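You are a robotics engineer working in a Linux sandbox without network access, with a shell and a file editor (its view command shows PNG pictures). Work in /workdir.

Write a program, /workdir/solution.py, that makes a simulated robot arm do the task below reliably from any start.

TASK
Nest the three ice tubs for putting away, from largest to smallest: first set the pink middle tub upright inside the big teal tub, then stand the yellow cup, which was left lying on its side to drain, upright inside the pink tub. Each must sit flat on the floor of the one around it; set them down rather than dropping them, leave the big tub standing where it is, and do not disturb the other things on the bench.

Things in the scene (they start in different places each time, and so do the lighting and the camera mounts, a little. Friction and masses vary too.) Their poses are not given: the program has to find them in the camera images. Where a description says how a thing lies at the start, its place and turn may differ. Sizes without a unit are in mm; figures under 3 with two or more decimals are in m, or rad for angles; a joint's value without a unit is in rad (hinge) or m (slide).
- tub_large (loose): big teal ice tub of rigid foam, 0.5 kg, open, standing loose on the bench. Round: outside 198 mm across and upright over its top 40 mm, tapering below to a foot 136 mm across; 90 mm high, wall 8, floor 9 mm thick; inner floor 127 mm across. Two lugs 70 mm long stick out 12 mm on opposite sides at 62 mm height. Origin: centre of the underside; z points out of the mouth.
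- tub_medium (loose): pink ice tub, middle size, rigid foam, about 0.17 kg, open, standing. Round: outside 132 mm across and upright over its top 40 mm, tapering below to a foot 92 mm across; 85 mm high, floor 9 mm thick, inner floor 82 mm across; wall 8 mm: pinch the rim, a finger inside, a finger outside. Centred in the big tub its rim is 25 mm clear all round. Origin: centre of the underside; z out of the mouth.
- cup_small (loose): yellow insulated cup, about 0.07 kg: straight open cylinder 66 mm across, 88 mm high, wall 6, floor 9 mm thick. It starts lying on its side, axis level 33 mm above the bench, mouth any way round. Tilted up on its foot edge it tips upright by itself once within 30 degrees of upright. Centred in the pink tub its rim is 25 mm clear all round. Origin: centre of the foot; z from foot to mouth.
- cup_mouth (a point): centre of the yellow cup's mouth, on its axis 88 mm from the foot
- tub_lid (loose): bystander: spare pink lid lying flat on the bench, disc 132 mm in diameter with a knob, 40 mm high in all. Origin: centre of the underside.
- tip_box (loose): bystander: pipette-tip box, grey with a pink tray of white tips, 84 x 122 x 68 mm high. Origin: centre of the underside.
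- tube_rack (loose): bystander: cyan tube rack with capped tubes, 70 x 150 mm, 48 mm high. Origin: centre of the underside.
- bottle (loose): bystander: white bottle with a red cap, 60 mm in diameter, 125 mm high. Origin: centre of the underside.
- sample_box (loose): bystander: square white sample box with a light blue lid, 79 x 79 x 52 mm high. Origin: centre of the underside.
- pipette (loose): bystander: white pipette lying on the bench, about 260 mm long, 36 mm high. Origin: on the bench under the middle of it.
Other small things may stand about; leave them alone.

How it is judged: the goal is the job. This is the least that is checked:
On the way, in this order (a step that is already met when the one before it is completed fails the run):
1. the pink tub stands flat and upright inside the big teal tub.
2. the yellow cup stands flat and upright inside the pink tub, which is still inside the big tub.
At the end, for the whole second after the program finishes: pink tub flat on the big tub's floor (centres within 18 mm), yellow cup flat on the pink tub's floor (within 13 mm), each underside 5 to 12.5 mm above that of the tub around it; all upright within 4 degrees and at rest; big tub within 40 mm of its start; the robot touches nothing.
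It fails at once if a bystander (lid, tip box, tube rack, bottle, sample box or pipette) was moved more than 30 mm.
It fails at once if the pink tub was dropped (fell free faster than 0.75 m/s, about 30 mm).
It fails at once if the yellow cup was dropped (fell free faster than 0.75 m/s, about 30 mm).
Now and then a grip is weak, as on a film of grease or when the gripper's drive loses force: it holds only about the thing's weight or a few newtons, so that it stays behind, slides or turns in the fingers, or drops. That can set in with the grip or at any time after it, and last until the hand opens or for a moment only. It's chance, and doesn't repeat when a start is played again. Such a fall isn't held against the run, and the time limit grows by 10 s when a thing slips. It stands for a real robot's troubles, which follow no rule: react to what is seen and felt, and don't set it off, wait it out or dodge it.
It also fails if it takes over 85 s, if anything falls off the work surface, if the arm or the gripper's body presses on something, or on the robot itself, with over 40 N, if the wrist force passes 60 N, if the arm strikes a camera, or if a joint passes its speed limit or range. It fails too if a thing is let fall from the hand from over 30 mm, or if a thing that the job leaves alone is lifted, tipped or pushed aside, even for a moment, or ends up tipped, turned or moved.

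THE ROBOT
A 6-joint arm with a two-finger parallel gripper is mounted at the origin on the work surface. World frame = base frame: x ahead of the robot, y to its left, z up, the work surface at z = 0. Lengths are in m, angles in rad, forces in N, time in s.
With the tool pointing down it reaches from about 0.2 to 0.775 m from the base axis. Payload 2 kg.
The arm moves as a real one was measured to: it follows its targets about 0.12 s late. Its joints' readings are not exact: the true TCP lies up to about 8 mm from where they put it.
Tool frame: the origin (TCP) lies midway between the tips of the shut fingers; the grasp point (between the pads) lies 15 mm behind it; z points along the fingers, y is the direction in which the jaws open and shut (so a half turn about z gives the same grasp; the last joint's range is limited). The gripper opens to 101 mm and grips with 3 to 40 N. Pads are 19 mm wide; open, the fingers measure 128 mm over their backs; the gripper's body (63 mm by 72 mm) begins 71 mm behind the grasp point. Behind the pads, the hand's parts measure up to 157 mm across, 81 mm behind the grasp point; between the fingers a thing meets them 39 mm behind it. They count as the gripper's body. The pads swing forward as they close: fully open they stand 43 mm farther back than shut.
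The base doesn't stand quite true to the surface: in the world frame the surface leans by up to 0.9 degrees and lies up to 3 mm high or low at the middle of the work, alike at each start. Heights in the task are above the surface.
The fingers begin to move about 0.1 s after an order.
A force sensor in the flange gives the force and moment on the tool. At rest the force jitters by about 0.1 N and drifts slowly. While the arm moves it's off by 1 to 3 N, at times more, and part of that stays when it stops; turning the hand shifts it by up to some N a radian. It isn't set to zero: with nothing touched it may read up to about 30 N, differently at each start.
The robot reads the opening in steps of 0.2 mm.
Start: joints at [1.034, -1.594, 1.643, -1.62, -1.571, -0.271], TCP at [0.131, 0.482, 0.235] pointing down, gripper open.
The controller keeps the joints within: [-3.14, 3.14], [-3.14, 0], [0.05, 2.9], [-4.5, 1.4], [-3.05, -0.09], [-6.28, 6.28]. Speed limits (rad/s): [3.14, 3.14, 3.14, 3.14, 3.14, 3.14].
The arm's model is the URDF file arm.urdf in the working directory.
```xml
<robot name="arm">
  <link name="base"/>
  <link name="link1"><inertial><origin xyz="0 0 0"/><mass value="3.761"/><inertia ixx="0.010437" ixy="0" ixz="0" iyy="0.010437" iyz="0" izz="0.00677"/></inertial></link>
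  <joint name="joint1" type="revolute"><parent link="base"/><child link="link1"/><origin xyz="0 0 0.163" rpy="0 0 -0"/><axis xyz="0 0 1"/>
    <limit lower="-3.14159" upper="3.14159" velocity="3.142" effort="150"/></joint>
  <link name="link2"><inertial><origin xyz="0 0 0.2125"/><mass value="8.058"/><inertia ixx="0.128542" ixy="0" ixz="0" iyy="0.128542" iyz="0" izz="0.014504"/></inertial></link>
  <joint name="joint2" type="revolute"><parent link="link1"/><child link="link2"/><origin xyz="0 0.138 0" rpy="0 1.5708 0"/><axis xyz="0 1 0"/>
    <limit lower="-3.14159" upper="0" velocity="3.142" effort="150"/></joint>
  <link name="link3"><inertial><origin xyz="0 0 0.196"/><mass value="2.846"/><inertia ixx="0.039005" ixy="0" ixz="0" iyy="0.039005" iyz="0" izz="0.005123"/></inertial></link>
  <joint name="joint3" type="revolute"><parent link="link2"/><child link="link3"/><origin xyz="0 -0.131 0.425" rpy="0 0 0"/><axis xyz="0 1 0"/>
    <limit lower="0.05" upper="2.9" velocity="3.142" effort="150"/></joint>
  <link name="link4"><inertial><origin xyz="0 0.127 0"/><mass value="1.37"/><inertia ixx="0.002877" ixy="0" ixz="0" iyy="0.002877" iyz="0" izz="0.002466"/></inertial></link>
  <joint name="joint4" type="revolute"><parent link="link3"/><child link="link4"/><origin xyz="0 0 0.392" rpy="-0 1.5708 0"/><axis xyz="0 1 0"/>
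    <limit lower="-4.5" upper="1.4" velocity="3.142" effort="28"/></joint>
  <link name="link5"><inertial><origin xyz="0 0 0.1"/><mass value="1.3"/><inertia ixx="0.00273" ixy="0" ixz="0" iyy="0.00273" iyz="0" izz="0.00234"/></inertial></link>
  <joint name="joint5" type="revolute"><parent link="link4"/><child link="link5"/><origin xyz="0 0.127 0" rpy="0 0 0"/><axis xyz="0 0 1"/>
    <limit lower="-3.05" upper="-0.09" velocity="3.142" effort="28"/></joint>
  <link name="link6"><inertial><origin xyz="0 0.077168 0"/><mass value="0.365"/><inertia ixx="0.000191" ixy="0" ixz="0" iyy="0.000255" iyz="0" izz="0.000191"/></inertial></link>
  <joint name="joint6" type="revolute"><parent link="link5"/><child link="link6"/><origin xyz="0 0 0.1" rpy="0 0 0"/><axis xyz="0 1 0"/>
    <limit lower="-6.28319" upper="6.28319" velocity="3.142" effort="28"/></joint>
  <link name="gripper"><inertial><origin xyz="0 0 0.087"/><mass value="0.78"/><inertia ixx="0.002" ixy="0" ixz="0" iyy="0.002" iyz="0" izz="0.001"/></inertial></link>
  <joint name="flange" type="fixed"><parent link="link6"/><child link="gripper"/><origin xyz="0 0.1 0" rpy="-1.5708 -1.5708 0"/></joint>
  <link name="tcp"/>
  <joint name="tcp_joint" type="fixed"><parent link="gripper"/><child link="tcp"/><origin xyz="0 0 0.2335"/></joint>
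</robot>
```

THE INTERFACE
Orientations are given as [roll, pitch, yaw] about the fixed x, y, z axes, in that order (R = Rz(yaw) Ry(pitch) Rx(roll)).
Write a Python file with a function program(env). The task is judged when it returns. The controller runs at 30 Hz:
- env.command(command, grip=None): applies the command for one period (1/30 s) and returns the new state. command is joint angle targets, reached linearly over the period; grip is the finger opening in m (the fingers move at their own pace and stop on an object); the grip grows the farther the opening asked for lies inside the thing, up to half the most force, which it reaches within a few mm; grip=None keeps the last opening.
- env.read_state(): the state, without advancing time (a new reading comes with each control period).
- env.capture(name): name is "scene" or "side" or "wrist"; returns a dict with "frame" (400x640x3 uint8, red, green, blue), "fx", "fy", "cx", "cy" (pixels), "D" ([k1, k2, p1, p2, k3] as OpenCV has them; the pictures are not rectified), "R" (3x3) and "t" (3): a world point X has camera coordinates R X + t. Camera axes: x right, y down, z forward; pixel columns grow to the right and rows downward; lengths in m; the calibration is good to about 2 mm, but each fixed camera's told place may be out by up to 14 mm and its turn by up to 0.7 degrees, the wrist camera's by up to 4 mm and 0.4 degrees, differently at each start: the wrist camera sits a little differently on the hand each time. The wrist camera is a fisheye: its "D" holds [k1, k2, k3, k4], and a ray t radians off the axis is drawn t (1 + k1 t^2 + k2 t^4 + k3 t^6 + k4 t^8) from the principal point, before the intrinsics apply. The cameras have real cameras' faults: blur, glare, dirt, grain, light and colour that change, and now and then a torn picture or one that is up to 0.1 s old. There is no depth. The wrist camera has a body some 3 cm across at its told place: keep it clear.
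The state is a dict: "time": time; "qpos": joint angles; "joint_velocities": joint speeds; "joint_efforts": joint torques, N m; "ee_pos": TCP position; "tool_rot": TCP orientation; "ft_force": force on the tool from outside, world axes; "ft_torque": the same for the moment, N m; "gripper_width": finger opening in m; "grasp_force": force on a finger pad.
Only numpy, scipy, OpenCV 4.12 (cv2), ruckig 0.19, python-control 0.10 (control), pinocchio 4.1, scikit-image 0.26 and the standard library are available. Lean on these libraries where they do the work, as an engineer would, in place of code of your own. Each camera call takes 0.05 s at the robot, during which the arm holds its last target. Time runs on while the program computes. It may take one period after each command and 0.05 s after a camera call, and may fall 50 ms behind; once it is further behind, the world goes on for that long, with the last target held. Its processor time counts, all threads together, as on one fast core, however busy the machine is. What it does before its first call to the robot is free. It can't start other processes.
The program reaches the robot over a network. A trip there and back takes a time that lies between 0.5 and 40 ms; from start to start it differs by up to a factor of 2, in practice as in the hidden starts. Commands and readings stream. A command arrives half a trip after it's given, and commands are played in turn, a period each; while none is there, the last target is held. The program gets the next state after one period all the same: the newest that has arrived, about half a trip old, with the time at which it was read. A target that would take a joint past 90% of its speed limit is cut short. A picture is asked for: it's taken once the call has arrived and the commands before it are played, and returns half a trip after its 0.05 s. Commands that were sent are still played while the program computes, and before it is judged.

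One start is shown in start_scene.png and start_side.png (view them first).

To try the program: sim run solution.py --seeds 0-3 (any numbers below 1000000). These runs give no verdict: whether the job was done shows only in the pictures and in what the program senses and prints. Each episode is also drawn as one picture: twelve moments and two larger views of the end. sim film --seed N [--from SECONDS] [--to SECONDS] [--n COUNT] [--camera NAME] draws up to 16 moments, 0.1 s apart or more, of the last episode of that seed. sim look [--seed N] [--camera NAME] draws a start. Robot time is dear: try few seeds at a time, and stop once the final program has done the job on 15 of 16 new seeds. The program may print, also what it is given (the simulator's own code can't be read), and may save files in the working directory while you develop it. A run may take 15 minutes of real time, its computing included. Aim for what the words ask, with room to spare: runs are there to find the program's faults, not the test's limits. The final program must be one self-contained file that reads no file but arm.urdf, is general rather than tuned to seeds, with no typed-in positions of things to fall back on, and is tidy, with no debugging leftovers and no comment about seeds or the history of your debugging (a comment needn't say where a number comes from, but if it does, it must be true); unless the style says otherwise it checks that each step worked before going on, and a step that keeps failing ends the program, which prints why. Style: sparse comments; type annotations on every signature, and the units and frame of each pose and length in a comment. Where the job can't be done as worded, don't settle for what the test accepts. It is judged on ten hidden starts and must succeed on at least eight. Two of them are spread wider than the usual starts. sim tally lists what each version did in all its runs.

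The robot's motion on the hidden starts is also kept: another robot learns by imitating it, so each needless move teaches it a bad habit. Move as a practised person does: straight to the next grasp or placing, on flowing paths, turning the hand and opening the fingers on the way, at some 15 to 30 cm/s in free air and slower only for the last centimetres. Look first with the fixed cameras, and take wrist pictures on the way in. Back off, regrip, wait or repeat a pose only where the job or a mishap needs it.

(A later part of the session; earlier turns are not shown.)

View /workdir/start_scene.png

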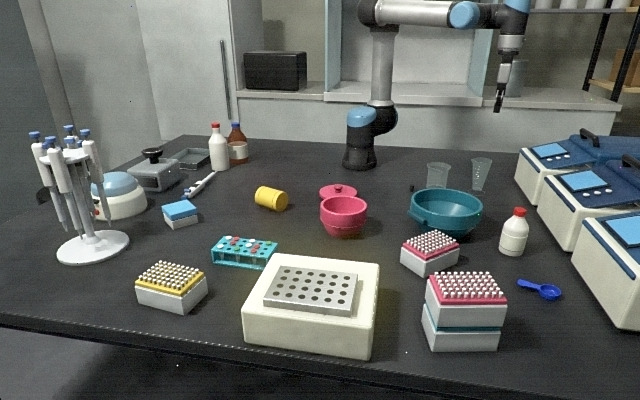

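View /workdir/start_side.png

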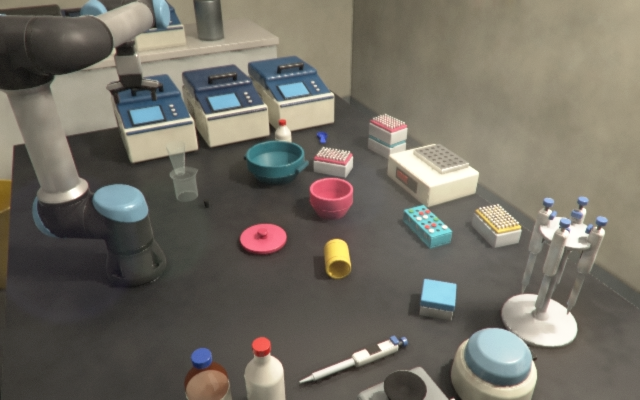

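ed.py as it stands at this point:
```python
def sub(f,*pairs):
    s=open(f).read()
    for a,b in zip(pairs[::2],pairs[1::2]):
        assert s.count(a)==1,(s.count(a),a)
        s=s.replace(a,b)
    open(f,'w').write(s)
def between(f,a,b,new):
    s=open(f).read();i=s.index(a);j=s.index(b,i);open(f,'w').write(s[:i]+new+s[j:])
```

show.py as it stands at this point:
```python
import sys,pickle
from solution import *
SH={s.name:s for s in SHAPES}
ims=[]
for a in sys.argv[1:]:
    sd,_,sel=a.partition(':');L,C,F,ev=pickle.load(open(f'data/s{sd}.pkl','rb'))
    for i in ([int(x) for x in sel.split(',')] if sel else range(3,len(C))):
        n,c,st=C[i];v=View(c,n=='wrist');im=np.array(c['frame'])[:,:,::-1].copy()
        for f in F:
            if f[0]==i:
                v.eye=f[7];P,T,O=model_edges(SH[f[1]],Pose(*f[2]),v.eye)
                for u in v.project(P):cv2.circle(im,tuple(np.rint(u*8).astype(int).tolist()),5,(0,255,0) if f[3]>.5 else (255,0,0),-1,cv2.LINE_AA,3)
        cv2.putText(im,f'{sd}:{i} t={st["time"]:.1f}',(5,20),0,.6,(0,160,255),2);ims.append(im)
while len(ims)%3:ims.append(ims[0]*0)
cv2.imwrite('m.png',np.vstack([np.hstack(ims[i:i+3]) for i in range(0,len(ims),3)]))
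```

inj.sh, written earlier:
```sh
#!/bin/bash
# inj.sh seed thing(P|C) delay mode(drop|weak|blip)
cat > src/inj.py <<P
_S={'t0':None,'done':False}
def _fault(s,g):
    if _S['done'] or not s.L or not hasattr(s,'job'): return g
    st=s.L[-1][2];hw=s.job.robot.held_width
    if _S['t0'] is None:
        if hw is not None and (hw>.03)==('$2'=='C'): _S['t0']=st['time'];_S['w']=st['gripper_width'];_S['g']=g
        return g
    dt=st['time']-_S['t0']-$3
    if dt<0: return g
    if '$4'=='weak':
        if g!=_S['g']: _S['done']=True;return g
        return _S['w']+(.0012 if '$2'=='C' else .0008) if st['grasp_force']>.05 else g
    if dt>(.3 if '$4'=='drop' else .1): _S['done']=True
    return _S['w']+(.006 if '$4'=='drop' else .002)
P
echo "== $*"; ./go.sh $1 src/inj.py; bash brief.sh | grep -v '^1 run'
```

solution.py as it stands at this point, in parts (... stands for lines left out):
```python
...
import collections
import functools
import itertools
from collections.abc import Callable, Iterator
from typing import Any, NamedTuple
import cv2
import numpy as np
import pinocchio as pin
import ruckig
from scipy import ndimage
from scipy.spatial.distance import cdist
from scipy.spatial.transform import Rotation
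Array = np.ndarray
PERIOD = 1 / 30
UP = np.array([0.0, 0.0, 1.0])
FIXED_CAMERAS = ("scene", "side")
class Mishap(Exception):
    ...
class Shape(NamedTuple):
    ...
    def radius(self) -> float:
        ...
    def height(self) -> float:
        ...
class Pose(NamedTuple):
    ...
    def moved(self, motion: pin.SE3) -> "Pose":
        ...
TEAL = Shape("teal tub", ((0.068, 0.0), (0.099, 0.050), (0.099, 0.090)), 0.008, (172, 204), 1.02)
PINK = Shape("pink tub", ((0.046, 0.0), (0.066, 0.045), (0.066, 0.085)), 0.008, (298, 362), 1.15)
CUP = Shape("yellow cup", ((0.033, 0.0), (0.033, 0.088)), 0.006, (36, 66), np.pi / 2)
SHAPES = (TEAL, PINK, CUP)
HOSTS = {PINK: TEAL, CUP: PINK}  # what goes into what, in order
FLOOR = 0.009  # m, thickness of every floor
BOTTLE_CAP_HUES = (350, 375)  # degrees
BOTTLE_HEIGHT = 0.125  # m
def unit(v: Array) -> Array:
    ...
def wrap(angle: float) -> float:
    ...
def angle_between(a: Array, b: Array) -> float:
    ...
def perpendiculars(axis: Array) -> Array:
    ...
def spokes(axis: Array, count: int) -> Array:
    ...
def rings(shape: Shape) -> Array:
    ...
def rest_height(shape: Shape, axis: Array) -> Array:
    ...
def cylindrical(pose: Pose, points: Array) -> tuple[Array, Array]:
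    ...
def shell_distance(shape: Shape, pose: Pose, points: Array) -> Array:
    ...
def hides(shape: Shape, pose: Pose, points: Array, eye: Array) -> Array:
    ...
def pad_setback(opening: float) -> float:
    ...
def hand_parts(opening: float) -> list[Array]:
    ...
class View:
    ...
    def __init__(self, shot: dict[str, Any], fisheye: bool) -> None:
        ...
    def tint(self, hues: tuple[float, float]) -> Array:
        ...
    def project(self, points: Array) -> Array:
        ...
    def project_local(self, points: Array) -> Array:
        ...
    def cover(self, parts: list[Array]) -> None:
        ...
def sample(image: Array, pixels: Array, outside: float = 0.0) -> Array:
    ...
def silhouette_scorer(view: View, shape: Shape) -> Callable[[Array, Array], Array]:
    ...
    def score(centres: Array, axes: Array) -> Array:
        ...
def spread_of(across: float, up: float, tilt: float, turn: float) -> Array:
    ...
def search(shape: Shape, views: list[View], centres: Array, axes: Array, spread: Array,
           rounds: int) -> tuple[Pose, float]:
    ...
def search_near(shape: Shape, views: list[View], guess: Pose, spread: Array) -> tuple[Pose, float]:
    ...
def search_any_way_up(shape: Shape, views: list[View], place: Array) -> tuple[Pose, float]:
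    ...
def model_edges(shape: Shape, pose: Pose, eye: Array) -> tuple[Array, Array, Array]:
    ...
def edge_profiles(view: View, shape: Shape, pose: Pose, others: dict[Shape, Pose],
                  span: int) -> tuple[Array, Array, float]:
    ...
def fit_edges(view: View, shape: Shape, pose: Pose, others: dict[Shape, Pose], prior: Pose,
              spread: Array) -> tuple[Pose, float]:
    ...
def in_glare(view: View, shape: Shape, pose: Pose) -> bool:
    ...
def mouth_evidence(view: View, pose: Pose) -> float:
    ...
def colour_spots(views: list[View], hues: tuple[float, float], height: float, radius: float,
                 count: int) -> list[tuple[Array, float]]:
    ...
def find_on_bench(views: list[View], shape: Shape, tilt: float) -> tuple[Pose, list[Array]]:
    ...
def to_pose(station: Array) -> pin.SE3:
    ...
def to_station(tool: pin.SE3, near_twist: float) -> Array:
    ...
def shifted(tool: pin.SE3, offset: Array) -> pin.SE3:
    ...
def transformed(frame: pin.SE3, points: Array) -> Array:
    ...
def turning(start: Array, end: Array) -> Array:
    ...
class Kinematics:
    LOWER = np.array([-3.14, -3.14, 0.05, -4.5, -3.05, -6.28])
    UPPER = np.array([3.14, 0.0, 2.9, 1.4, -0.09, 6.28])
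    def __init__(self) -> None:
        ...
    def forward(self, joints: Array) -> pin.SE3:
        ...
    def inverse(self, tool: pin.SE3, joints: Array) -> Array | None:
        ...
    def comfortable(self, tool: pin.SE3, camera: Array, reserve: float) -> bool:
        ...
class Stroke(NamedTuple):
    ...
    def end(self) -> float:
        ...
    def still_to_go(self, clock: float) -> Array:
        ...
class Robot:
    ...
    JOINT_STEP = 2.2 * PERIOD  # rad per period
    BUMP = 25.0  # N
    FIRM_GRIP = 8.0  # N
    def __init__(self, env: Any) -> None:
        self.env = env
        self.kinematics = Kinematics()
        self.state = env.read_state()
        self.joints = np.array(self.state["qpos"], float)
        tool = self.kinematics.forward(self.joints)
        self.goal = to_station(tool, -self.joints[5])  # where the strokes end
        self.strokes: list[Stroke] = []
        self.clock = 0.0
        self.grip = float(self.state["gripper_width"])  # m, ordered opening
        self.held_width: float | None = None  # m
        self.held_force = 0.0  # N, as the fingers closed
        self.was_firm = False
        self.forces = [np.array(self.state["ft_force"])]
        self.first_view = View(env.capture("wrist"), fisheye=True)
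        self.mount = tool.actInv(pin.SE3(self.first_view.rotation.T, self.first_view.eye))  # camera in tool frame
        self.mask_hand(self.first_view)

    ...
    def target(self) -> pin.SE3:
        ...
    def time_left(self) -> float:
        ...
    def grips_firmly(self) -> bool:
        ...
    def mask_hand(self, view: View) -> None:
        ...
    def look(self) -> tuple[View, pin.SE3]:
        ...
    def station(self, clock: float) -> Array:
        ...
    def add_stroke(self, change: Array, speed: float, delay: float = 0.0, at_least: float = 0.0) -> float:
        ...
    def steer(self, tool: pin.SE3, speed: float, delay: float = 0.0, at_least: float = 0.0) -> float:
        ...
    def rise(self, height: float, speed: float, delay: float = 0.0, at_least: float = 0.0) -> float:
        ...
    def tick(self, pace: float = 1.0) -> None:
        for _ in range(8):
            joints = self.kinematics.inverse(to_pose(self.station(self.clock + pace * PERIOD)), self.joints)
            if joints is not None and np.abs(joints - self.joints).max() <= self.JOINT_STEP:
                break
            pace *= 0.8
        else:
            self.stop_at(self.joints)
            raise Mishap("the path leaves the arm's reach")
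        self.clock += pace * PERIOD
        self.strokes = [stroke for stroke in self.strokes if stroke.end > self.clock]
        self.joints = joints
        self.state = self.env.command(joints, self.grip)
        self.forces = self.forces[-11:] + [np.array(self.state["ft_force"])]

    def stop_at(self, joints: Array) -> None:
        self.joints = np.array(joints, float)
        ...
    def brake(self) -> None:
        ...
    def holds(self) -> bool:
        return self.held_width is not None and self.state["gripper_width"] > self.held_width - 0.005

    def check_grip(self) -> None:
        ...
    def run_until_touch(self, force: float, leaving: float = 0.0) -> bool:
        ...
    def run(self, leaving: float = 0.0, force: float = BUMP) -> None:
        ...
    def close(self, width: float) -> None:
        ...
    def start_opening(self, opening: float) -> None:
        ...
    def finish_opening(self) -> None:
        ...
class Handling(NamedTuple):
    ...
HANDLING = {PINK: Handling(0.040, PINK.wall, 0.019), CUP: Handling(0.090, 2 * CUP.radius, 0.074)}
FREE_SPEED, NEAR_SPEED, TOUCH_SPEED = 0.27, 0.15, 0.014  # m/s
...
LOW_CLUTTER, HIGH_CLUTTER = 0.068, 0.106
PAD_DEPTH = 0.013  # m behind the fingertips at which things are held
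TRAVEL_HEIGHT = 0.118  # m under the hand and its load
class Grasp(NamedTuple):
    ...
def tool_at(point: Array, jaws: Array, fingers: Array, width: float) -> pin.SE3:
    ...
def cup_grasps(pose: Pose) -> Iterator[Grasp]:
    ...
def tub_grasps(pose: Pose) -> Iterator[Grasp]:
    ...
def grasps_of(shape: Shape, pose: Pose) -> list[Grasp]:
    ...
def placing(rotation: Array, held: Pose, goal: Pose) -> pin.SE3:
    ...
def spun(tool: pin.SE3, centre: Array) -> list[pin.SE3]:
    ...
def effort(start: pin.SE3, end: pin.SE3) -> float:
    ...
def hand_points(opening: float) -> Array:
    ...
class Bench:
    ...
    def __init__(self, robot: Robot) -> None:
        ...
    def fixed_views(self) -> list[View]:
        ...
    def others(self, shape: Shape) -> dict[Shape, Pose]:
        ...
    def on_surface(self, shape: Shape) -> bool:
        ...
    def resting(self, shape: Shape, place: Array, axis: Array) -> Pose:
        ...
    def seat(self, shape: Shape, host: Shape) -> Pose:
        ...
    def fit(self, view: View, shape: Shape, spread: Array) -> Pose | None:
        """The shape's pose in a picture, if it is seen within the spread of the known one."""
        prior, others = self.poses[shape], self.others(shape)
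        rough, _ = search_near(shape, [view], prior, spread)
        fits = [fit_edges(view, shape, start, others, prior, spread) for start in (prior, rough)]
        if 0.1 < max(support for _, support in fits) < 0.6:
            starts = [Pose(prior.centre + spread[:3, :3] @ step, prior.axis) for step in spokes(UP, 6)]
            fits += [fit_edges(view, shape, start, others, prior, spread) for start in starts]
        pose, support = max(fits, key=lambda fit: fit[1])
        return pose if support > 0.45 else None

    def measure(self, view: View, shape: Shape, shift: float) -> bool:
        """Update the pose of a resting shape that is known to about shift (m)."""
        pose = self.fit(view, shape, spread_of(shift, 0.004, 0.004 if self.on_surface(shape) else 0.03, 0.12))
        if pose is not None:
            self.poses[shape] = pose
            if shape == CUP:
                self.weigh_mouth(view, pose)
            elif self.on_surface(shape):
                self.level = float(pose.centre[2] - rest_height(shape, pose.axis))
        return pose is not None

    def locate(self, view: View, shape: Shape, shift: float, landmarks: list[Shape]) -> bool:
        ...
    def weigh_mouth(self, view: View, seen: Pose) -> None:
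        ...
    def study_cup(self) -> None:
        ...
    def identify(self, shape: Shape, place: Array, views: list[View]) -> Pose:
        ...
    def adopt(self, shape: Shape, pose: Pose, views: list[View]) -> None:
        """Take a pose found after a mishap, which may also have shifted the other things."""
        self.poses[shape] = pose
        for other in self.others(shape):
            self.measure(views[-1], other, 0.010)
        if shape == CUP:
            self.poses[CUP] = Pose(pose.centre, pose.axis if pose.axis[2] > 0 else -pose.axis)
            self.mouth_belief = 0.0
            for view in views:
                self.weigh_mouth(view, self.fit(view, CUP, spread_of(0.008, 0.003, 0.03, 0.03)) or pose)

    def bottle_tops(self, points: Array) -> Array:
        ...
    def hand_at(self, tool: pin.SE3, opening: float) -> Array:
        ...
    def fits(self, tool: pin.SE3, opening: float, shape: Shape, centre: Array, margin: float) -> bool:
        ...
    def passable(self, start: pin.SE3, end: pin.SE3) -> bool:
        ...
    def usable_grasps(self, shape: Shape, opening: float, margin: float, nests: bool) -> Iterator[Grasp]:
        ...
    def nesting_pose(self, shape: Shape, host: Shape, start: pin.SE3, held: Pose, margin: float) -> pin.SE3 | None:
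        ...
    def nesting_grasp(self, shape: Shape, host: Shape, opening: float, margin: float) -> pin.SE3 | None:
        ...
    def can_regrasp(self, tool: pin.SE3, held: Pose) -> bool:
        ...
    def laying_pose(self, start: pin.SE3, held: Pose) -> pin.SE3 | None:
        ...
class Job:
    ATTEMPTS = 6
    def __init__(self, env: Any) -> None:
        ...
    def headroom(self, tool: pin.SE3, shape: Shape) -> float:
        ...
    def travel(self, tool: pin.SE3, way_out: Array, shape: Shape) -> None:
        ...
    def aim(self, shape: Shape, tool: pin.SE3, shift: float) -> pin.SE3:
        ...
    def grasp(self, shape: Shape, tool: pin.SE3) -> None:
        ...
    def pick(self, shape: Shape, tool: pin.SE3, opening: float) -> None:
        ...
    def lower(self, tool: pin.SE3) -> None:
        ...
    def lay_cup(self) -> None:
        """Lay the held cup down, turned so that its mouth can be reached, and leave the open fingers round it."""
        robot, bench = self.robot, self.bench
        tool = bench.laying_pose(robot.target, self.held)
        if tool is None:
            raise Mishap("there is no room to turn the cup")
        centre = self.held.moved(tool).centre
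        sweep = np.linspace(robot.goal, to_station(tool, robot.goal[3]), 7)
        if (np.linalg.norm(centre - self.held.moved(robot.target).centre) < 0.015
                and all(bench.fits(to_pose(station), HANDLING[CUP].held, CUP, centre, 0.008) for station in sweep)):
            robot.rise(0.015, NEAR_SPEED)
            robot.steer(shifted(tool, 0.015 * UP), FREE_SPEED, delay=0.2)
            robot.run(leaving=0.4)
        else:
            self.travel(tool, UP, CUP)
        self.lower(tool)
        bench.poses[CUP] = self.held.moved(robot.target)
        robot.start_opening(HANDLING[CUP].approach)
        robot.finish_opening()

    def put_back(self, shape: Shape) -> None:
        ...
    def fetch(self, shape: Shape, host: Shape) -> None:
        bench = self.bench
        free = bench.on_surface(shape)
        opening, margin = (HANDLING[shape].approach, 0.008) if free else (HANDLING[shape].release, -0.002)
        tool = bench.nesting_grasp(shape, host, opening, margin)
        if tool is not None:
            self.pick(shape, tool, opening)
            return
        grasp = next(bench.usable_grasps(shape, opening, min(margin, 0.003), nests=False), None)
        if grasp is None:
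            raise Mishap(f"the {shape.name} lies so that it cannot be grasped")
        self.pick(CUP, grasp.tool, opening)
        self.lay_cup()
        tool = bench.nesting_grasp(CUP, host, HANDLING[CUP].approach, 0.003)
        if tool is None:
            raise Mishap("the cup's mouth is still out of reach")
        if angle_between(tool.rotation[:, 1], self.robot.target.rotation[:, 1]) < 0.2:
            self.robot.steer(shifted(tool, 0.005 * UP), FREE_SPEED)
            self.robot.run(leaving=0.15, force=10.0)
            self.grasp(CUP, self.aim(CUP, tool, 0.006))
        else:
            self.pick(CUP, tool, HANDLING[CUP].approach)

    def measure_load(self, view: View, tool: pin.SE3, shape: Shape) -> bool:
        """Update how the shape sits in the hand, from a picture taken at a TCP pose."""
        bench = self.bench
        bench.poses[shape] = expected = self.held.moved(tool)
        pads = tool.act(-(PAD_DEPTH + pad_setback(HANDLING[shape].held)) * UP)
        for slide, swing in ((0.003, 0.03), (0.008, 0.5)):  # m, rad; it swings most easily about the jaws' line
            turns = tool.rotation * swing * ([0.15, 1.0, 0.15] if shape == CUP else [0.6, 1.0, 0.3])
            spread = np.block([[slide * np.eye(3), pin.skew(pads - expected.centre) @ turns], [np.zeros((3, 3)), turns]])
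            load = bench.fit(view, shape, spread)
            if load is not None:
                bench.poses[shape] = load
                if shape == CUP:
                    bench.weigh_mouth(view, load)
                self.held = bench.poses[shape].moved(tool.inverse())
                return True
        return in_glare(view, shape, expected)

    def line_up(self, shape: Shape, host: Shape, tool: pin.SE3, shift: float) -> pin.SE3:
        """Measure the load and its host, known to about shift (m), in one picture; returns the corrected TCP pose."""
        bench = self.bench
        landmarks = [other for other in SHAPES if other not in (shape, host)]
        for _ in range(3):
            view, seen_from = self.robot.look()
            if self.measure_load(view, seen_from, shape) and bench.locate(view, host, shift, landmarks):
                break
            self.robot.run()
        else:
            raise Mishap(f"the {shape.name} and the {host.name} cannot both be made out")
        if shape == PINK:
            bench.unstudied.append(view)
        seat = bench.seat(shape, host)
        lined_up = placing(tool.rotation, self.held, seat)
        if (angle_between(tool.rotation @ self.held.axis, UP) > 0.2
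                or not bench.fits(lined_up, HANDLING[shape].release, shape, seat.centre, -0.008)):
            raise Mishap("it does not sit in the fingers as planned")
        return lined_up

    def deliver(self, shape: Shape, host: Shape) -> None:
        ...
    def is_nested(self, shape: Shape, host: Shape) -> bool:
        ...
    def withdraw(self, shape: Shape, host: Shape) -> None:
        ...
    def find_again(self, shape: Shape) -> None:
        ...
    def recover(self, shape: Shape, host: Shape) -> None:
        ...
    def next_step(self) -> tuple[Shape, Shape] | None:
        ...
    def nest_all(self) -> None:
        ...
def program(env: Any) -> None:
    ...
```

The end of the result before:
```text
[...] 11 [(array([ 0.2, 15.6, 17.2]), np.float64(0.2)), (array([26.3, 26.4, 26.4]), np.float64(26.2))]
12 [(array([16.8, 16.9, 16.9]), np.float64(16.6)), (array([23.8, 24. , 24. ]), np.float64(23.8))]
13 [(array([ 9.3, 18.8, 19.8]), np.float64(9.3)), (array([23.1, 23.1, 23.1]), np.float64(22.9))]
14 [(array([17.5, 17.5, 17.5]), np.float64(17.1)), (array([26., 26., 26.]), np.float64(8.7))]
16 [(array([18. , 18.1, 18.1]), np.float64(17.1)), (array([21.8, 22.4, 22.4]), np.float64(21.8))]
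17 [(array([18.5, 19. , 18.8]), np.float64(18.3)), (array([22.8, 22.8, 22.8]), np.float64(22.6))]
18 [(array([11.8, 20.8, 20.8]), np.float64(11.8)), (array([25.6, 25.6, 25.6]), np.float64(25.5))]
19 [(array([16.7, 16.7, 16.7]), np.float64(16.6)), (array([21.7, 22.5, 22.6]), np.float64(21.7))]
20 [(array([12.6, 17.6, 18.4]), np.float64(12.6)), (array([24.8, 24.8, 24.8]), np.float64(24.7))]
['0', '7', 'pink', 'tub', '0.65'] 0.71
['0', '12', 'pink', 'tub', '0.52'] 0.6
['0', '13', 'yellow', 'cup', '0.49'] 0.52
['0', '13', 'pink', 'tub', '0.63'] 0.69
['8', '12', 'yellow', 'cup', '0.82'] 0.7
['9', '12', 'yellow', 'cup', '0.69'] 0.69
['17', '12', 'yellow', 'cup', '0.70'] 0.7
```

```bash
cd /workdir; python - <<'E' 2>&1
from ed import *
sub('src/p2.py',"in fits) < 0.6:","in fits) < 0.65:","support > 0.45 else","support > 0.58 else")
import pickle
L,C,F,ev=pickle.load(open('data/s14.pkl','rb'))
print([(round(s['time'],2),round(s['grasp_force'],1)) for q,g,s in L if abs(g-.054)<1e-6 and 0<s['grasp_force']<24])
E
./inj.sh 5 P 1.9 drop; ./inj.sh 6 P 0.35 drop; ./inj.sh 7 C 2.0 drop; ./inj.sh 8 C 1.2 blip; ./inj.sh 9 P 2.9 drop; ./inj.sh 10 P 1.0 blip
```

```text
[(15.95, 22.3), (15.98, 8.7)]
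== 5 P 1.9 drop
seed 5: ran (19.65 s, 1.03 s of it while the program computed)
  peaks : {'wrist_N': 5.97, 'joint_speed': 0.53}
    # grasp 3.57-4.63 [ 0.56  0.01  0.05 -0.01 -0.   -0.  ] w 0.0088 f 16.3
    Trouble with the pink tub: the grip gave way.
    #  7.02 v5 pink tub [ 0.4915 -0.2669  0.155 ] d[ 1.7 -1.4 -0.8] tilt 0.1 da 0.1 sup [0.32, 0.32, 0.38, 0.37, 0.42, 0.41, 0.32, 0.36]
    #  7.07 v5 pink tub [ 0.4881 -0.3075  0.097 ] d[ -1.7 -41.9 -58.8] tilt 47.4 da 47.4 sup [0.36, 0.45, 0.31, 0.31, 0.44, 0.36, 0.34, 0.37]
    Trouble with the pink tub: it slipped out of the fingers.
    # find_again 7.63-8.53 [ 0.56 -0.62  0.17  0.1  -0.   -0.  ] Pose(centre=array([ 0.4867, -0.2856,  0.0507]), axis=array([-0.0091, -0.003 ,  1.    ]))
    # grasp 11.52-12.55 [ 0.52  0.41  0.01  2.84 -0.79  0.  ] w 0.0646 f 22.0
    # lower 15.93-17.03 [ 0.57 -0.53  0.07  2.73  0.76  0.  ] contact at 2.9 mm
    #  17.07 v1 yellow cup [ 0.4566 -0.2893  0.0613] d[-29.7  -9.3   2.2] tilt 0.0 da 0.0 sup [0.42, 0.42, 0.46, 0.46, 0.57, 0.57, 0.53, 0.46]
    #  17.18 v2 yellow cup [ 0.5008 -0.2787  0.0594] d[14.5  1.3  0.3] tilt 0.0 da 0.0 sup [0.45, 0.45, 0.45, 0.46, 0.38, 0.38, 0.35, 0.46]
    #  17.27 v3 yellow cup [ 0.4524 -0.2809  0.0611] d[-33.9  -0.8   2. ] tilt 0.0 da 0.0 sup [0.41, 0.51, 0.36, 0.45, 0.32, 0.49, 0.4, 0.43]
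    #  17.36 v4 yellow cup [ 0.4534 -0.2911  0.0602] d[-32.9 -11.1   1.1] tilt 0.0 da 0.0 sup [0.38, 0.49, 0.37, 0.43, 0.37, 0.46, 0.46, 0.41]
     mouth v19:2.00(1,0.238,
    Done: the three tubs are nested.
== 6 P 0.35 drop
seed 6: ran (27.17 s, 1.1 s of it while the program computed)
  peaks : {'wrist_N': 10.18, 'joint_speed': 0.24}
    # grasp 3.52-4.62 [ 0.5  -0.01  0.06  0.01 -0.    0.  ] w 0.0078 f 18.7
    Trouble with the pink tub: the grip gave way.
    #  5.47 v5 pink tub [ 0.5044 -0.0659  0.1155] d[ 7.2  3.7 -1. ] tilt 0.5 da 0.6 sup [0.51, 0.49, 0.52, 0.5, 0.51, 0.49, 0.48, 0.52]
    Trouble with the pink tub: it slipped out of the fingers.
    # find_again 6.31-7.40 [ 0.49 -0.02  0.12  0.02 -0.    0.  ] Pose(centre=array([ 0.4956, -0.0597,  0.0434]), axis=array([-0.004 , -0.0059,  1.    ]))
    # grasp 8.75-9.85 [ 0.5  -0.24  0.06  0.04 -0.    0.01] w 0.0084 f 18.8
    # lower 12.07-13.23 [ 0.55 -0.68  0.07 -0.04  0.02  0.  ] contact at 2.4 mm
     mouth v1:-0.07(1,0.048, v0:2.00(1,0.176, v3:0.24(-1,0.042, v17:0.04(-1,0.041, v20:-0.07(1,0.046, v21:0.82(1,0.093,
    # grasp 18.44-19.48 [ 0.63  0.62  0.01 -0.97 -0.79  0.  ] w 0.0644 f 25.5
    # lower 23.39-24.76 [ 0.55 -0.55  0.07 -0.85  0.79  0.  ] contact at -0.9 mm
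     mouth v24:2.00(1,0.408,
    Done: the three tubs are nested.
== 7 C 2.0 drop
seed 7: ran (17.78 s, 0.88 s of it while the program computed)
  peaks : {'wrist_N': 5.38, 'joint_speed': 0.54}
    # grasp 2.25-3.35 [ 0.55  0.67  0.05  0.11 -0.   -0.  ] w 0.0084 f 18.0
    # lower 7.38-8.47 [ 0.68 -0.51  0.07  0.25  0.01  0.01] contact at 3.3 mm
     mouth v1:-1.26(1,0.017, v0:1.61(1,0.119, v3:2.00(1,0.159, v4:2.00(1,0.182, v5:0.19(-1,0.027, v6:0.20(-1,0.024, v8:0.67(1,0.095, v9:0.34(1,0.064,
    # grasp 12.22-13.26 [ 0.64  0.03  0.01 -0.4  -0.79  0.  ] w 0.0646 f 26.3
    Trouble with the yellow cup: the grip gave way.
    #  15.65 v10 yellow cup [ 0.6441 -0.2224  0.1611] d[11.1 -4.7 -7.3] tilt 19.5 da 0.7 sup [0.45, 0.49, 0.49, 0.48, 0.47, 0.47, 0.48, 0.39]
    Trouble with the yellow cup: there is no room to turn the cup.
    #  15.86 v11 yellow cup [ 0.6417 -0.2268  0.1586] d[ 0.2 -1.8 -2.6] tilt 13.8 da 0.3 sup [0.54, 0.58, 0.55, 0.59, 0.55, 0.53, 0.54, 0.5]
    Trouble with the yellow cup: there is no room to turn the cup.
    Trouble with the yellow cup: there is no room to turn the cup.
    #  16.19 v13 yellow cup [ 0.6416 -0.2267  0.158 ] d[-0.1  0.  -0.1] tilt 14.4 da 0.3 sup [0.53, 0.48, 0.49, 0.58, 0.58, 0.47, 0.52, 0.44]
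    Trouble with the yellow cup: there is no room to turn the cup.
    Trouble with the yellow cup: there is no room to turn the cup.
    Stopped: the yellow cup could not be put into the pink tub.
== 8 C 1.2 blip
seed 8: ran (30.64 s, 0.9 s of it while the program computed)
  peaks : {'wrist_N': 18.31, 'joint_speed': 0.6}
    # grasp 4.79-5.89 [ 0.43 -0.8   0.05  0.01 -0.   -0.  ] w 0.0074 f 18.0
    # lower 8.62-9.86 [ 0.55 -0.11  0.07  0.11  0.01  0.01] contact at 1.6 mm
     mouth v2:0.66(-1,0.02, v0:-0.48(1,0.039, v3:2.00(-1,0.016, v4:0.47(-1,0.039, v8:-0.10(1,0.043, v9:-0.20(1,0.043,
    # grasp 13.44-14.47 [ 0.46  0.41  0.01 -1.59 -0.79  0.  ] w 0.0644 f 26.0
    Trouble with the yellow cup: the grip gave way.
     mouth v16:0.33(-1,0.036, v18:0.00(-1,0.049,
    # find_again 16.34-17.40 [ 0.49  0.27  0.17 -1.54 -0.18  0.  ] Pose(centre=array([0.3982, 0.1847, 0.0258]), axis=array([-0.8522,  0.5233,  0.0021]))
     mouth v19:0.19(-1,0.036, v20:1.10(-1,0.014,
    # grasp 18.78-19.78 [ 0.44  0.43  0.   -0.95  0.    0.  ] w 0.0644 f 22.3
    # lower 20.52-21.45 [ 0.44  0.43  0.   -1.47 -0.    0.  ] contact at -0.7 mm
    # lay_cup 19.78-21.78 [ 0.44  0.43  0.   -1.47 -0.    0.  ] 
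    # grasp 23.12-23.78 [ 0.44  0.45  0.01 -1.5  -0.79  0.  ] w 0.0644 f 26.1
    # lower 26.93-28.23 [ 0.55  0.04  0.07 -1.61  0.81 -0.  ] contact at 0.1 mm
     mouth v24:2.00(1,0.322,
    Done: the three tubs are nested.
== 9 P 2.9 drop
seed 9: ran (18.88 s, 1.11 s of it while the program computed)
  peaks : {'wrist_N': 10.25, 'joint_speed': 0.56}
    # grasp 2.12-3.23 [ 0.44  0.69  0.05  0.1  -0.    0.  ] w 0.0078 f 17.1
    Trouble with the pink tub: the grip gave way.
    #  6.58 v5 pink tub [ 0.4666 -0.3192  0.1602] d[-2.5  3.   2. ] tilt 0.9 da 0.9 sup [0.37, 0.38, 0.37, 0.38, 0.39, 0.4, 0.36, 0.35]
    #  6.63 v5 pink tub [ 0.4957 -0.3188  0.1066] d[ 26.7   3.4 -51.5] tilt 72.0 da 72.0 sup [0.42, 0.46, 0.36, 0.31, 0.39, 0.37, 0.38, 0.42]
    #  6.78 v6 pink tub [ 0.4799 -0.3232  0.1506] d[12.5  2.7 -7.6] tilt 1.5 da 1.5 sup [0.34, 0.38, 0.33, 0.33, 0.33, 0.35, 0.34, 0.33]
    Trouble with the pink tub: it does not sit in the fingers as planned.
    # find_again 7.42-8.38 [ 0.57 -0.5   0.17 -0.01 -0.    0.  ] Pose(centre=array([ 0.4735, -0.3314,  0.0504]), axis=array([ 0.0001, -0.0134,  0.9999]))
    # grasp 11.03-12.03 [ 0.59  0.    0.01 -2.12 -0.79  0.  ] w 0.0644 f 24.6
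    # lower 15.11-16.31 [ 0.59 -0.58  0.07 -2.06  0.78  0.  ] contact at 1.7 mm
    #  16.34 v1 yellow cup [ 0.4474 -0.3523  0.0639] d[-24.8 -25.5   2.4] tilt 0.0 da 0.0 sup [0.56, 0.56, 0.51, 0.52, 0.51, 0.56, 0.59, 0.58]
    #  16.42 v2 yellow cup [ 0.5016 -0.3088  0.0626] d[29.4 18.   1.1] tilt 0.0 da 0.0 sup [0.44, 0.44, 0.52, 0.51, 0.5, 0.44, 0.39, 0.39]
    #  16.48 v3 yellow cup [ 0.4444 -0.3533  0.064 ] d[-27.9 -26.4   2.5] tilt 0.1 da 0.0 sup [0.35, 0.4, 0.39, 0.38, 0.37, 0.38, 0.34, 0.39]
    #  16.48 v4 yellow cup [ 0.4751 -0.3415  0.0633] d[  2.9 -14.7   1.8] tilt 0.1 da 0.0 sup [0.47, 0.34, 0.31, 0.44, 0.48, 0.41, 0.39, 0.27]
    #  17.31 v21 yellow cup [ 0.4724 -0.3269  0.0605] d[ 0.2 -0.  -1.1] tilt 1.2 da 1.1 sup [0.58, 0.56, 0.55, 0.56, 0.59, 0.57, 0.57, 0.55]
     mouth v21:2.00(1,0.167,
    Done: the three tubs are nested.
== 10 P 1.0 blip
seed 10: ran (24.18 s, 1.09 s of it while the program computed)
  peaks : {'wrist_N': 15.38, 'joint_speed': 0.55}
    # grasp 2.29-3.39 [ 0.56  0.71  0.05  0.08 -0.    0.  ] w 0.0076 f 16.8
    Trouble with the pink tub: the grip gave way.
    #  4.86 v5 pink tub [0.5099 0.2013 0.157 ] d[ 0.5 -0.6  1. ] tilt 0.3 da 0.4 sup [0.38, 0.33, 0.36, 0.39, 0.32, 0.35, 0.35, 0.31]
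    #  4.92 v5 pink tub [0.5089 0.2183 0.1502] d[-0.6 16.3 -5.8] tilt 3.0 da 3.0 sup [0.4, 0.4, 0.36, 0.34, 0.41, 0.38, 0.37, 0.4]
     mouth v14:-2.00(-1,0.277,
    # find_again 5.26-6.33 [ 0.54  0.47  0.17  0.04 -0.    0.  ] Pose(centre=array([0.4841, 0.2167, 0.041 ]), axis=array([-0.0002,  0.003 ,  1.    ]))
    # grasp 7.43-8.53 [ 0.53  0.54  0.05 -0.08  0.   -0.  ] w 0.0088 f 17.8
    # lower 11.39-12.59 [ 0.49 -0.27  0.06 -0.06  0.02 -0.01] contact at 2.0 mm
     mouth v1:0.53(1,0.126, v2:0.99(-1,0.022, v0:0.43(1,0.098, v3:1.92(1,0.146, v4:2.00(1,0.162, v15:2.00(1,0.226, v18:0.16(-1,0.027, v20:0.87(1,0.166, v21:1.30(1,0.173,
    # grasp 16.25-17.28 [ 0.65 -0.17  0.01 -1.79 -0.79 -0.  ] w 0.0647 f 22.5
    # lower 20.38-21.78 [ 0.49 -0.35  0.07 -1.87  0.79  0.  ] contact at -1.2 mm
     mouth v24:2.00(1,0.231,
    Done: the three tubs are nested.
```

```bash
cd /workdir; grep -A12 'gave way' data/s7.log | cut -c1-170; python show.py 7:10,12,13
```

View /workdir/m.png

```text
    Trouble with the yellow cup: the grip gave way.
    #  15.65 v10 yellow cup [ 0.6441 -0.2224  0.1611] d[11.1 -4.7 -7.3] tilt 19.5 da 0.7 sup [0.45, 0.49, 0.49, 0.48, 0.47, 0.47, 0.48, 0.39]
    #  15.74 v10 yellow cup [ 0.6435 -0.219   0.1616] d[10.5 -1.3 -6.7] tilt 15.6 da 3.5 sup [0.49, 0.41, 0.59, 0.6, 0.46, 0.32, 0.46, 0.6]
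    #   mouth v10 0.00 None axis [-0.1  0.3  1. ]
    Trouble with the yellow cup: there is no room to turn the cup.
    #  15.86 v11 yellow cup [ 0.6417 -0.2268  0.1586] d[ 0.2 -1.8 -2.6] tilt 13.8 da 0.3 sup [0.54, 0.58, 0.55, 0.59, 0.55, 0.53, 0.54, 0.5]
    #   mouth v11 0.00 None axis [-0.1  0.2  1. ]
    Trouble with the yellow cup: there is no room to turn the cup.
    #  16.02 v12 yellow cup [ 0.6416 -0.2268  0.1582] d[ 0.  -0.1 -0.5] tilt 14.1 da 0.3 sup [0.51, 0.49, 0.54, 0.6, 0.6, 0.53, 0.54, 0.53]
    #   mouth v12 0.00 None axis [-0.1  0.2  1. ]
    Trouble with the yellow cup: there is no room to turn the cup.
    #  16.19 v13 yellow cup [ 0.6416 -0.2267  0.158 ] d[-0.1  0.  -0.1] tilt 14.4 da 0.3 sup [0.53, 0.48, 0.49, 0.58, 0.58, 0.47, 0.52, 0.44]
    #   mouth v13 0.00 None axis [-0.1  0.2  1. ]
```

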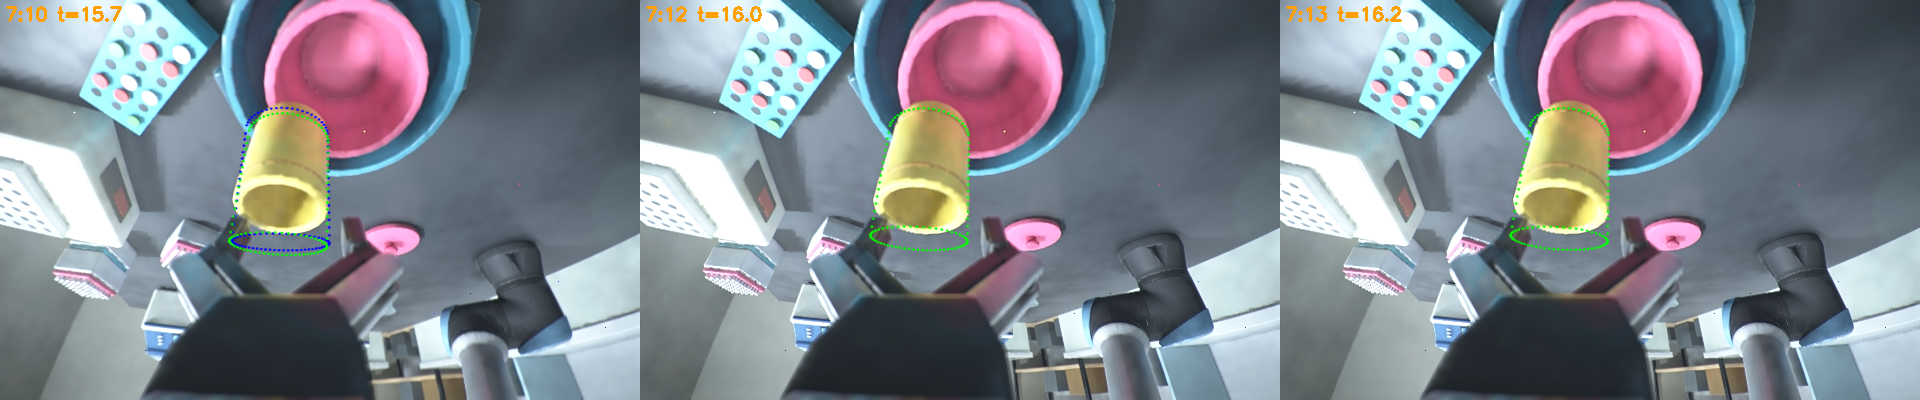

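```bash
cd /workdir; python - <<'E' 2>&1
from ed import *
f='src/p2.py'
between(f,"    def fit(","    def measure(",'''    def fit(self, view: View, shape: Shape, *spreads: Array) -> Pose | None:
        """The shape's pose in a picture, sought within each spread of the known one until it is clearly seen."""
        prior, others = self.poses[shape], self.others(shape)
        fits: list[tuple[Pose, float]] = []
        for spread, thorough in itertools.product(spreads, (False, True)):
            if thorough:
                starts = [Pose(prior.centre + spread[:3, :3] @ step, prior.axis) for step in spokes(UP, 6)]
            else:
                starts = [prior, search_near(shape, [view], prior, spread)[0]]
            fits += [fit_edges(view, shape, start, others, prior, spread) for start in starts]
            if not 0.05 < max(support for _, support in fits) < 0.7:
                break
        pose, support = max(fits, key=lambda fit: fit[1])
        return pose if support > 0.58 else None

''')
between(f,"        for slide, swing in","    def line_up",'''        spreads = []
        for slide, swing in ((0.003, 0.03), (0.008, 0.5)):  # m, rad; it swings most easily about the jaws' line
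            turns = tool.rotation * swing * ([0.15, 1.0, 0.15] if shape == CUP else [0.6, 1.0, 0.3])
            spreads.append(np.block([[slide * np.eye(3), pin.skew(pads - expected.centre) @ turns],
                                     [np.zeros((3, 3)), turns]]))
        load = bench.fit(view, shape, *spreads)
        if load is None:
            return in_glare(view, shape, expected)
        bench.poses[shape] = load
        if shape == CUP:
            bench.weigh_mouth(view, load)
        self.held = bench.poses[shape].moved(tool.inverse())
        return True

''')
sub(f,'''        return self.held_width is not None and self.state["gripper_width"] > self.held_width - 0.005
''','''        return (self.held_width is not None and self.state["gripper_width"] > self.held_width - 0.005
                and self.slack_periods < 5)
''',
"        self.was_firm = False\n","        self.was_firm = False\n        self.slack_periods = 0  # since the pads last felt anything\n",
'''+ [np.array(self.state["ft_force"])]

''','''+ [np.array(self.state["ft_force"])]
        self.slack_periods = 0 if self.state["grasp_force"] > 0.1 else self.slack_periods + 1

''',
'''        free = bench.on_surface(shape)
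''','''        if shape == CUP:
            bench.study_cup()
        free = bench.on_surface(shape)
''',
'''        if tool is None:
            raise Mishap("there is no room''','''        if tool is None:
            self.put_back(CUP)
            raise Mishap("there is no room''')
E
./inj.sh 7 C 2.0 drop; ./inj.sh 11 C 1.75 blip; ./inj.sh 13 C 2.15 blip;  ./inj.sh 16 P 1.75 blip; ./inj.sh 17 P 2.05 blip; ./inj.sh 18 C 0.9 weak
```

```text
== 7 C 2.0 drop
seed 7: ran (24.87 s, 0.86 s of it while the program computed)
  peaks : {'wrist_N': 15.27, 'joint_speed': 0.54}
    # grasp 2.26-3.36 [ 0.55  0.67  0.05  0.11 -0.   -0.  ] w 0.0084 f 18.0
    # lower 7.38-8.48 [ 0.68 -0.51  0.07  0.25  0.01  0.01] contact at 3.3 mm
     mouth v1:-1.26(1,0.017, v0:1.61(1,0.119, v3:2.00(1,0.159, v4:2.00(1,0.165, v5:0.19(-1,0.028, v6:0.20(-1,0.026, v8:0.63(1,0.092, v9:0.28(1,0.061,
    # grasp 12.21-13.24 [ 0.64  0.03  0.01 -0.41 -0.79  0.  ] w 0.0646 f 26.5
    Trouble with the yellow cup: the grip gave way.
    #  15.72 v10 yellow cup [ 0.6386 -0.2195  0.142 ] d[  5.7  -2.  -26.3] tilt 9.1 da 27.6 sup [0.56, 0.52, 0.56, 0.53, 0.56, 0.56, 0.55, 0.55, 0.5, 0.59, 0.5, 0.45, 0.56, 0.39, 0.58, 0.56]
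     mouth v10:2.00(1,0.587,
    Trouble with the yellow cup: it slipped out of the fingers.
     mouth v18:0.75(1,0.162, v19:2.00(1,0.553,
    # find_again 16.48-17.43 [ 0.66 -0.33  0.19 -0.9   0.46 -0.01] Pose(centre=array([ 0.6319, -0.2229,  0.1397]), axis=array([ 0.0027, -0.0717,  0.9974]))
     mouth v20:2.00(1,0.49, v21:2.00(1,0.459,
    # grasp 18.80-19.70 [ 0.67 -0.33  0.14 -0.68 -0.   -0.  ] w 0.0646 f 24.0
    Trouble with the yellow cup: the grip gave way.
    # lower 21.60-22.47 [ 0.67 -0.42  0.07 -0.59 -0.01 -0.  ] contact at 6.9 mm
     mouth v26:2.00(1,0.48,
    Done: the three tubs are nested.
== 11 C 1.75 blip
seed 11: ran (41.09 s, 1.2 s of it while the program computed)
  peaks : {'wrist_N': 14.57, 'joint_speed': 0.54}
    # grasp 5.35-6.42 [ 0.6  -0.8   0.05  0.01 -0.   -0.  ] w 0.0090 f 17.2
    # lower 9.46-10.79 [ 0.45  0.04  0.06 -0.04  0.01  0.01] contact at 0.1 mm
     mouth v2:0.99(1,0.133, v0:0.22(-1,0.034, v5:2.00(1,0.237, v6:2.00(1,0.21, v8:1.55(1,0.159, v9:1.30(1,0.199,
    # grasp 13.90-14.97 [ 0.55  0.73  0.01  0.74 -0.79  0.  ] w 0.0644 f 26.8
    Trouble with the yellow cup: the grip gave way.
     mouth v17:0.25(-1,0.028, v18:0.25(1,0.087,
    # find_again 17.40-20.06 [0.64 0.63 0.1  0.78 0.   0.  ] Pose(centre=array([0.5396, 0.3783, 0.0271]), axis=array([0.2749, 0.9614, 0.0088]))
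     mouth v19:0.17(-1,0.024, v20:0.30(-1,0.014,
    # grasp 23.00-24.03 [0.66 0.62 0.   3.81 0.01 0.  ] w 0.0644 f 23.7
    # lower 25.27-26.07 [ 0.66  0.62  0.    5.12 -0.    0.  ] contact at 1.2 mm
    # lay_cup 24.03-26.37 [ 0.66  0.62  0.    5.12 -0.    0.  ] 
    # grasp 27.69-28.43 [ 0.66  0.63  0.01  5.11 -0.79 -0.  ] w 0.0644 f 26.3
    # lower 31.50-32.70 [0.45 0.21 0.07 5.01 0.8  0.  ] contact at 1.6 mm
     mouth v24:2.00(1,0.342,
    # grasp 35.33-36.23 [ 0.52  0.18  0.06  4.78 -0.02  0.  ] w 0.0084 f 16.7
    # lower 37.54-38.64 [ 0.52  0.18  0.06  4.78  0.   -0.01] contact at 3.1 mm
    #  38.75 v27 yellow cup [0.4559 0.0823 0.0618] d[8.2 3.8 0.3] tilt 1.0 da 0.0 sup [0.36, 0.33, 0.34, 0.36, 0.32, 0.26, 0.29, 0.34]
    #  38.81 v28 yellow cup [0.448  0.0102 0.0616] d[  0.3 -68.2   0.1] tilt 1.0 da 0.0 sup [0.37, 0.39, 0.31, 0.35, 0.33, 0.34, 0.36, 0.34]
     mouth v25:2.00(1,0.363, v26:2.00(1,0.397,
    Done: the three tubs are nested.
== 13 C 2.15 blip
seed 13: ran (35.86 s, 3.85 s of it while the program computed)
  peaks : {'wrist_N': 9.14, 'joint_speed': 0.54}
    # grasp 2.88-3.98 [ 0.48  0.28  0.05  0.11 -0.   -0.  ] w 0.0078 f 19.1
    # lower 6.60-7.77 [ 0.5  -0.43  0.06  0.03  0.02  0.01] contact at 2.6 mm
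     mouth v2:-0.64(1,0.026, v3:0.65(1,0.102, v6:2.00(-1,0.018, v8:0.46(1,0.09, v9:0.69(1,0.083,
    # grasp 11.53-12.53 [ 0.57  0.19  0.01 -1.76 -0.79 -0.  ] w 0.0646 f 23.2
    Trouble with the yellow cup: the grip gave way.
    Trouble with the yellow cup: the grip gave way.
    #  21.39 v47 yellow cup [0.3663 0.0207 0.0213] d[-6.7 -5.8  2.2] tilt 89.7 da 0.3 sup [0.45, 0.39, 0.38, 0.44, 0.44, 0.45, 0.46, 0.46]
    #  21.48 v49 yellow cup [0.3736 0.0256 0.0176] d[ 0.5 -0.9 -1.5] tilt 90.1 da 0.2 sup [0.43, 0.42, 0.4, 0.4, 0.42, 0.41, 0.42, 0.41]
    # find_again 15.36-21.48 [ 0.57  0.06  0.1  -1.8   0.    0.  ] Pose(centre=array([0.3731, 0.0265, 0.0191]), axis=array([ 0.8973, -0.4414,  0.0013]))
    #  23.05 v50 yellow cup [0.3722 0.034  0.0193] d[-0.8  7.5  0.2] tilt 89.9 da 0.7 sup [0.44, 0.42, 0.34, 0.45, 0.47, 0.35, 0.38, 0.33]
    #  23.42 v51 yellow cup [0.3726 0.004  0.0201] d[ -0.5 -22.5   0.9] tilt 89.9 da 0.4 sup [0.36, 0.36, 0.36, 0.35, 0.39, 0.26, 0.28, 0.4]
    #  23.47 v52 yellow cup [0.3775 0.0082 0.0189] d[  4.4 -18.3  -0.2] tilt 89.9 da 1.4 sup [0.37, 0.37, 0.37, 0.34, 0.4, 0.34, 0.31, 0.41]
    Trouble with the yellow cup: the yellow cup is not where it was seen.
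     mouth v59:0.91(1,0.319, v60:0.41(-1,0.03,
    # find_again 23.57-26.09 [ 0.51  0.44  0.1  -3.67  0.    0.  ] Pose(centre=array([0.4718, 0.2203, 0.0288]), axis=array([0.8144, 0.5803, 0.0039]))
    # grasp 28.02-29.05 [ 0.53  0.44  0.01 -2.97 -0.78 -0.  ] w 0.0646 f 22.6
    # lower 32.13-33.37 [ 0.52 -0.28  0.07 -2.51  0.79 -0.  ] contact at 1.0 mm
     mouth v66:2.00(1,0.422,
    Done: the three tubs are nested.
== 16 P 1.75 blip
seed 16: ran (24.67 s, 0.85 s of it while the program computed)
  peaks : {'wrist_N': 9.09, 'joint_speed': 0.52}
    # grasp 2.92-4.03 [ 0.5   0.31  0.06  0.08 -0.   -0.  ] w 0.0084 f 18.1
    Trouble with the pink tub: the grip gave way.
     mouth v13:0.33(1,0.142,
    # find_again 6.46-7.53 [ 0.5  -0.36  0.17  0.   -0.   -0.  ] Pose(centre=array([ 0.487 , -0.0879,  0.0443]), axis=array([ 0.0004, -0.0002,  1.    ]))
    # grasp 8.91-10.01 [ 0.49 -0.05  0.06  0.05 -0.   -0.  ] w 0.0080 f 19.5
    # lower 11.99-13.22 [ 0.48 -0.42  0.07  0.16  0.01 -0.  ] contact at 1.5 mm
     mouth v1:0.51(1,0.138, v0:0.61(-1,0.037, v3:0.07(-1,0.047, v4:-0.22(-1,0.066, v17:0.32(1,0.201,
    # grasp 16.93-17.96 [ 0.56 -0.03  0.01  2.61 -0.79  0.  ] w 0.0646 f 22.6
    # lower 21.04-22.27 [ 0.51 -0.56  0.07  2.61  0.79  0.  ] contact at 1.2 mm
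     mouth v23:2.00(1,0.363,
    Done: the three tubs are nested.
== 17 P 2.05 blip
seed 17: ran (35.23 s, 2.16 s of it while the program computed)
  peaks : {'wrist_N': 13.93, 'joint_speed': 0.57}
    # grasp 4.94-6.04 [ 0.55 -0.68  0.06 -0.1  -0.    0.  ] w 0.0086 f 18.8
    Trouble with the pink tub: the grip gave way.
    # find_again 8.78-10.70 [ 0.58  0.05  0.17 -0.13 -0.    0.  ] Pose(centre=array([ 0.6011, -0.0185,  0.0714]), axis=array([-0.2081,  0.6992,  0.684 ]))
    Trouble with the pink tub: the hand met something on its way.
    # find_again 12.93-13.84 [ 0.57 -0.09  0.15 -0.22 -0.55 -0.62] Pose(centre=array([ 0.5976, -0.0073,  0.0527]), axis=array([-0.0068,  0.0129,  0.9999]))
    # grasp 15.59-16.52 [ 0.62  0.08  0.07 -0.38 -0.01 -0.  ] w 0.0088 f 15.8
    Trouble with the pink tub: the grip gave way.
    Trouble with the pink tub: it slipped out of the fingers.
    # find_again 17.92-18.85 [ 0.62  0.09  0.15 -0.38 -0.01 -0.  ] Pose(centre=array([ 0.5982, -0.0066,  0.0535]), axis=array([-0.0013,  0.0121,  0.9999]))
    # grasp 19.77-20.71 [ 0.62  0.09  0.07 -0.38 -0.01  0.  ] w 0.0073 f 18.5
    # lower 21.99-23.23 [ 0.61  0.11  0.07 -0.4   0.    0.  ] contact at 1.5 mm
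     mouth v1:-0.20(1,0.039, v0:-0.50(1,0.021, v3:1.85(1,0.189, v4:0.94(1,0.085, v51:-0.15(1,0.044, v52:-0.11(1,0.043,
    # grasp 27.26-28.26 [ 0.47  0.39  0.01  1.95 -0.7   0.  ] w 0.0644 f 22.2
    # lower 31.34-32.77 [ 0.59 -0.01  0.07  2.08  0.9   0.  ] contact at -1.6 mm
     mouth v55:1.27(1,0.156,
    Done: the three tubs are nested.
== 18 C 0.9 weak
seed 18: ran (29.69 s, 0.87 s of it while the program computed)
  peaks : {'wrist_N': 10.85, 'joint_speed': 0.56}
    # grasp 4.69-5.79 [ 0.62 -0.45  0.06  0.06 -0.   -0.  ] w 0.0078 f 19.7
    # lower 8.28-9.34 [ 0.57 -0.01  0.07  0.14  0.02  0.01] contact at 3.8 mm
     mouth v1:0.20(1,0.062, v2:-0.37(1,0.023, v0:0.66(1,0.078, v5:1.48(-1,0.024,
    # grasp 12.78-13.82 [ 0.69  0.58  0.01 -1.79 -0.79 -0.  ] w 0.0644 f 25.6
    Trouble with the yellow cup: the grip gave way.
     mouth v17:-0.85(1,0.014,
    # find_again 15.42-16.52 [ 0.66  0.48  0.16 -1.8  -0.42 -0.  ] Pose(centre=array([0.5638, 0.3235, 0.0337]), axis=array([-0.0835,  0.9965, -0.0047]))
    # grasp 17.93-18.97 [ 0.65  0.52  0.01 -2.01 -0.   -0.  ] w 0.0644 f 23.4
    # lower 19.70-20.53 [ 0.65  0.52  0.01 -1.48  0.    0.  ] contact at 0.7 mm
    # lay_cup 18.97-20.87 [ 0.65  0.52  0.01 -1.48  0.    0.  ] 
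    # grasp 22.20-22.90 [ 0.65  0.53  0.01 -1.49 -0.79  0.  ] w 0.0644 f 26.5
    # lower 25.98-27.28 [ 0.56  0.13  0.07 -1.62  0.81 -0.  ] contact at -0.0 mm
     mouth v24:2.00(1,0.155,
    Done: the three tubs are nested.
```

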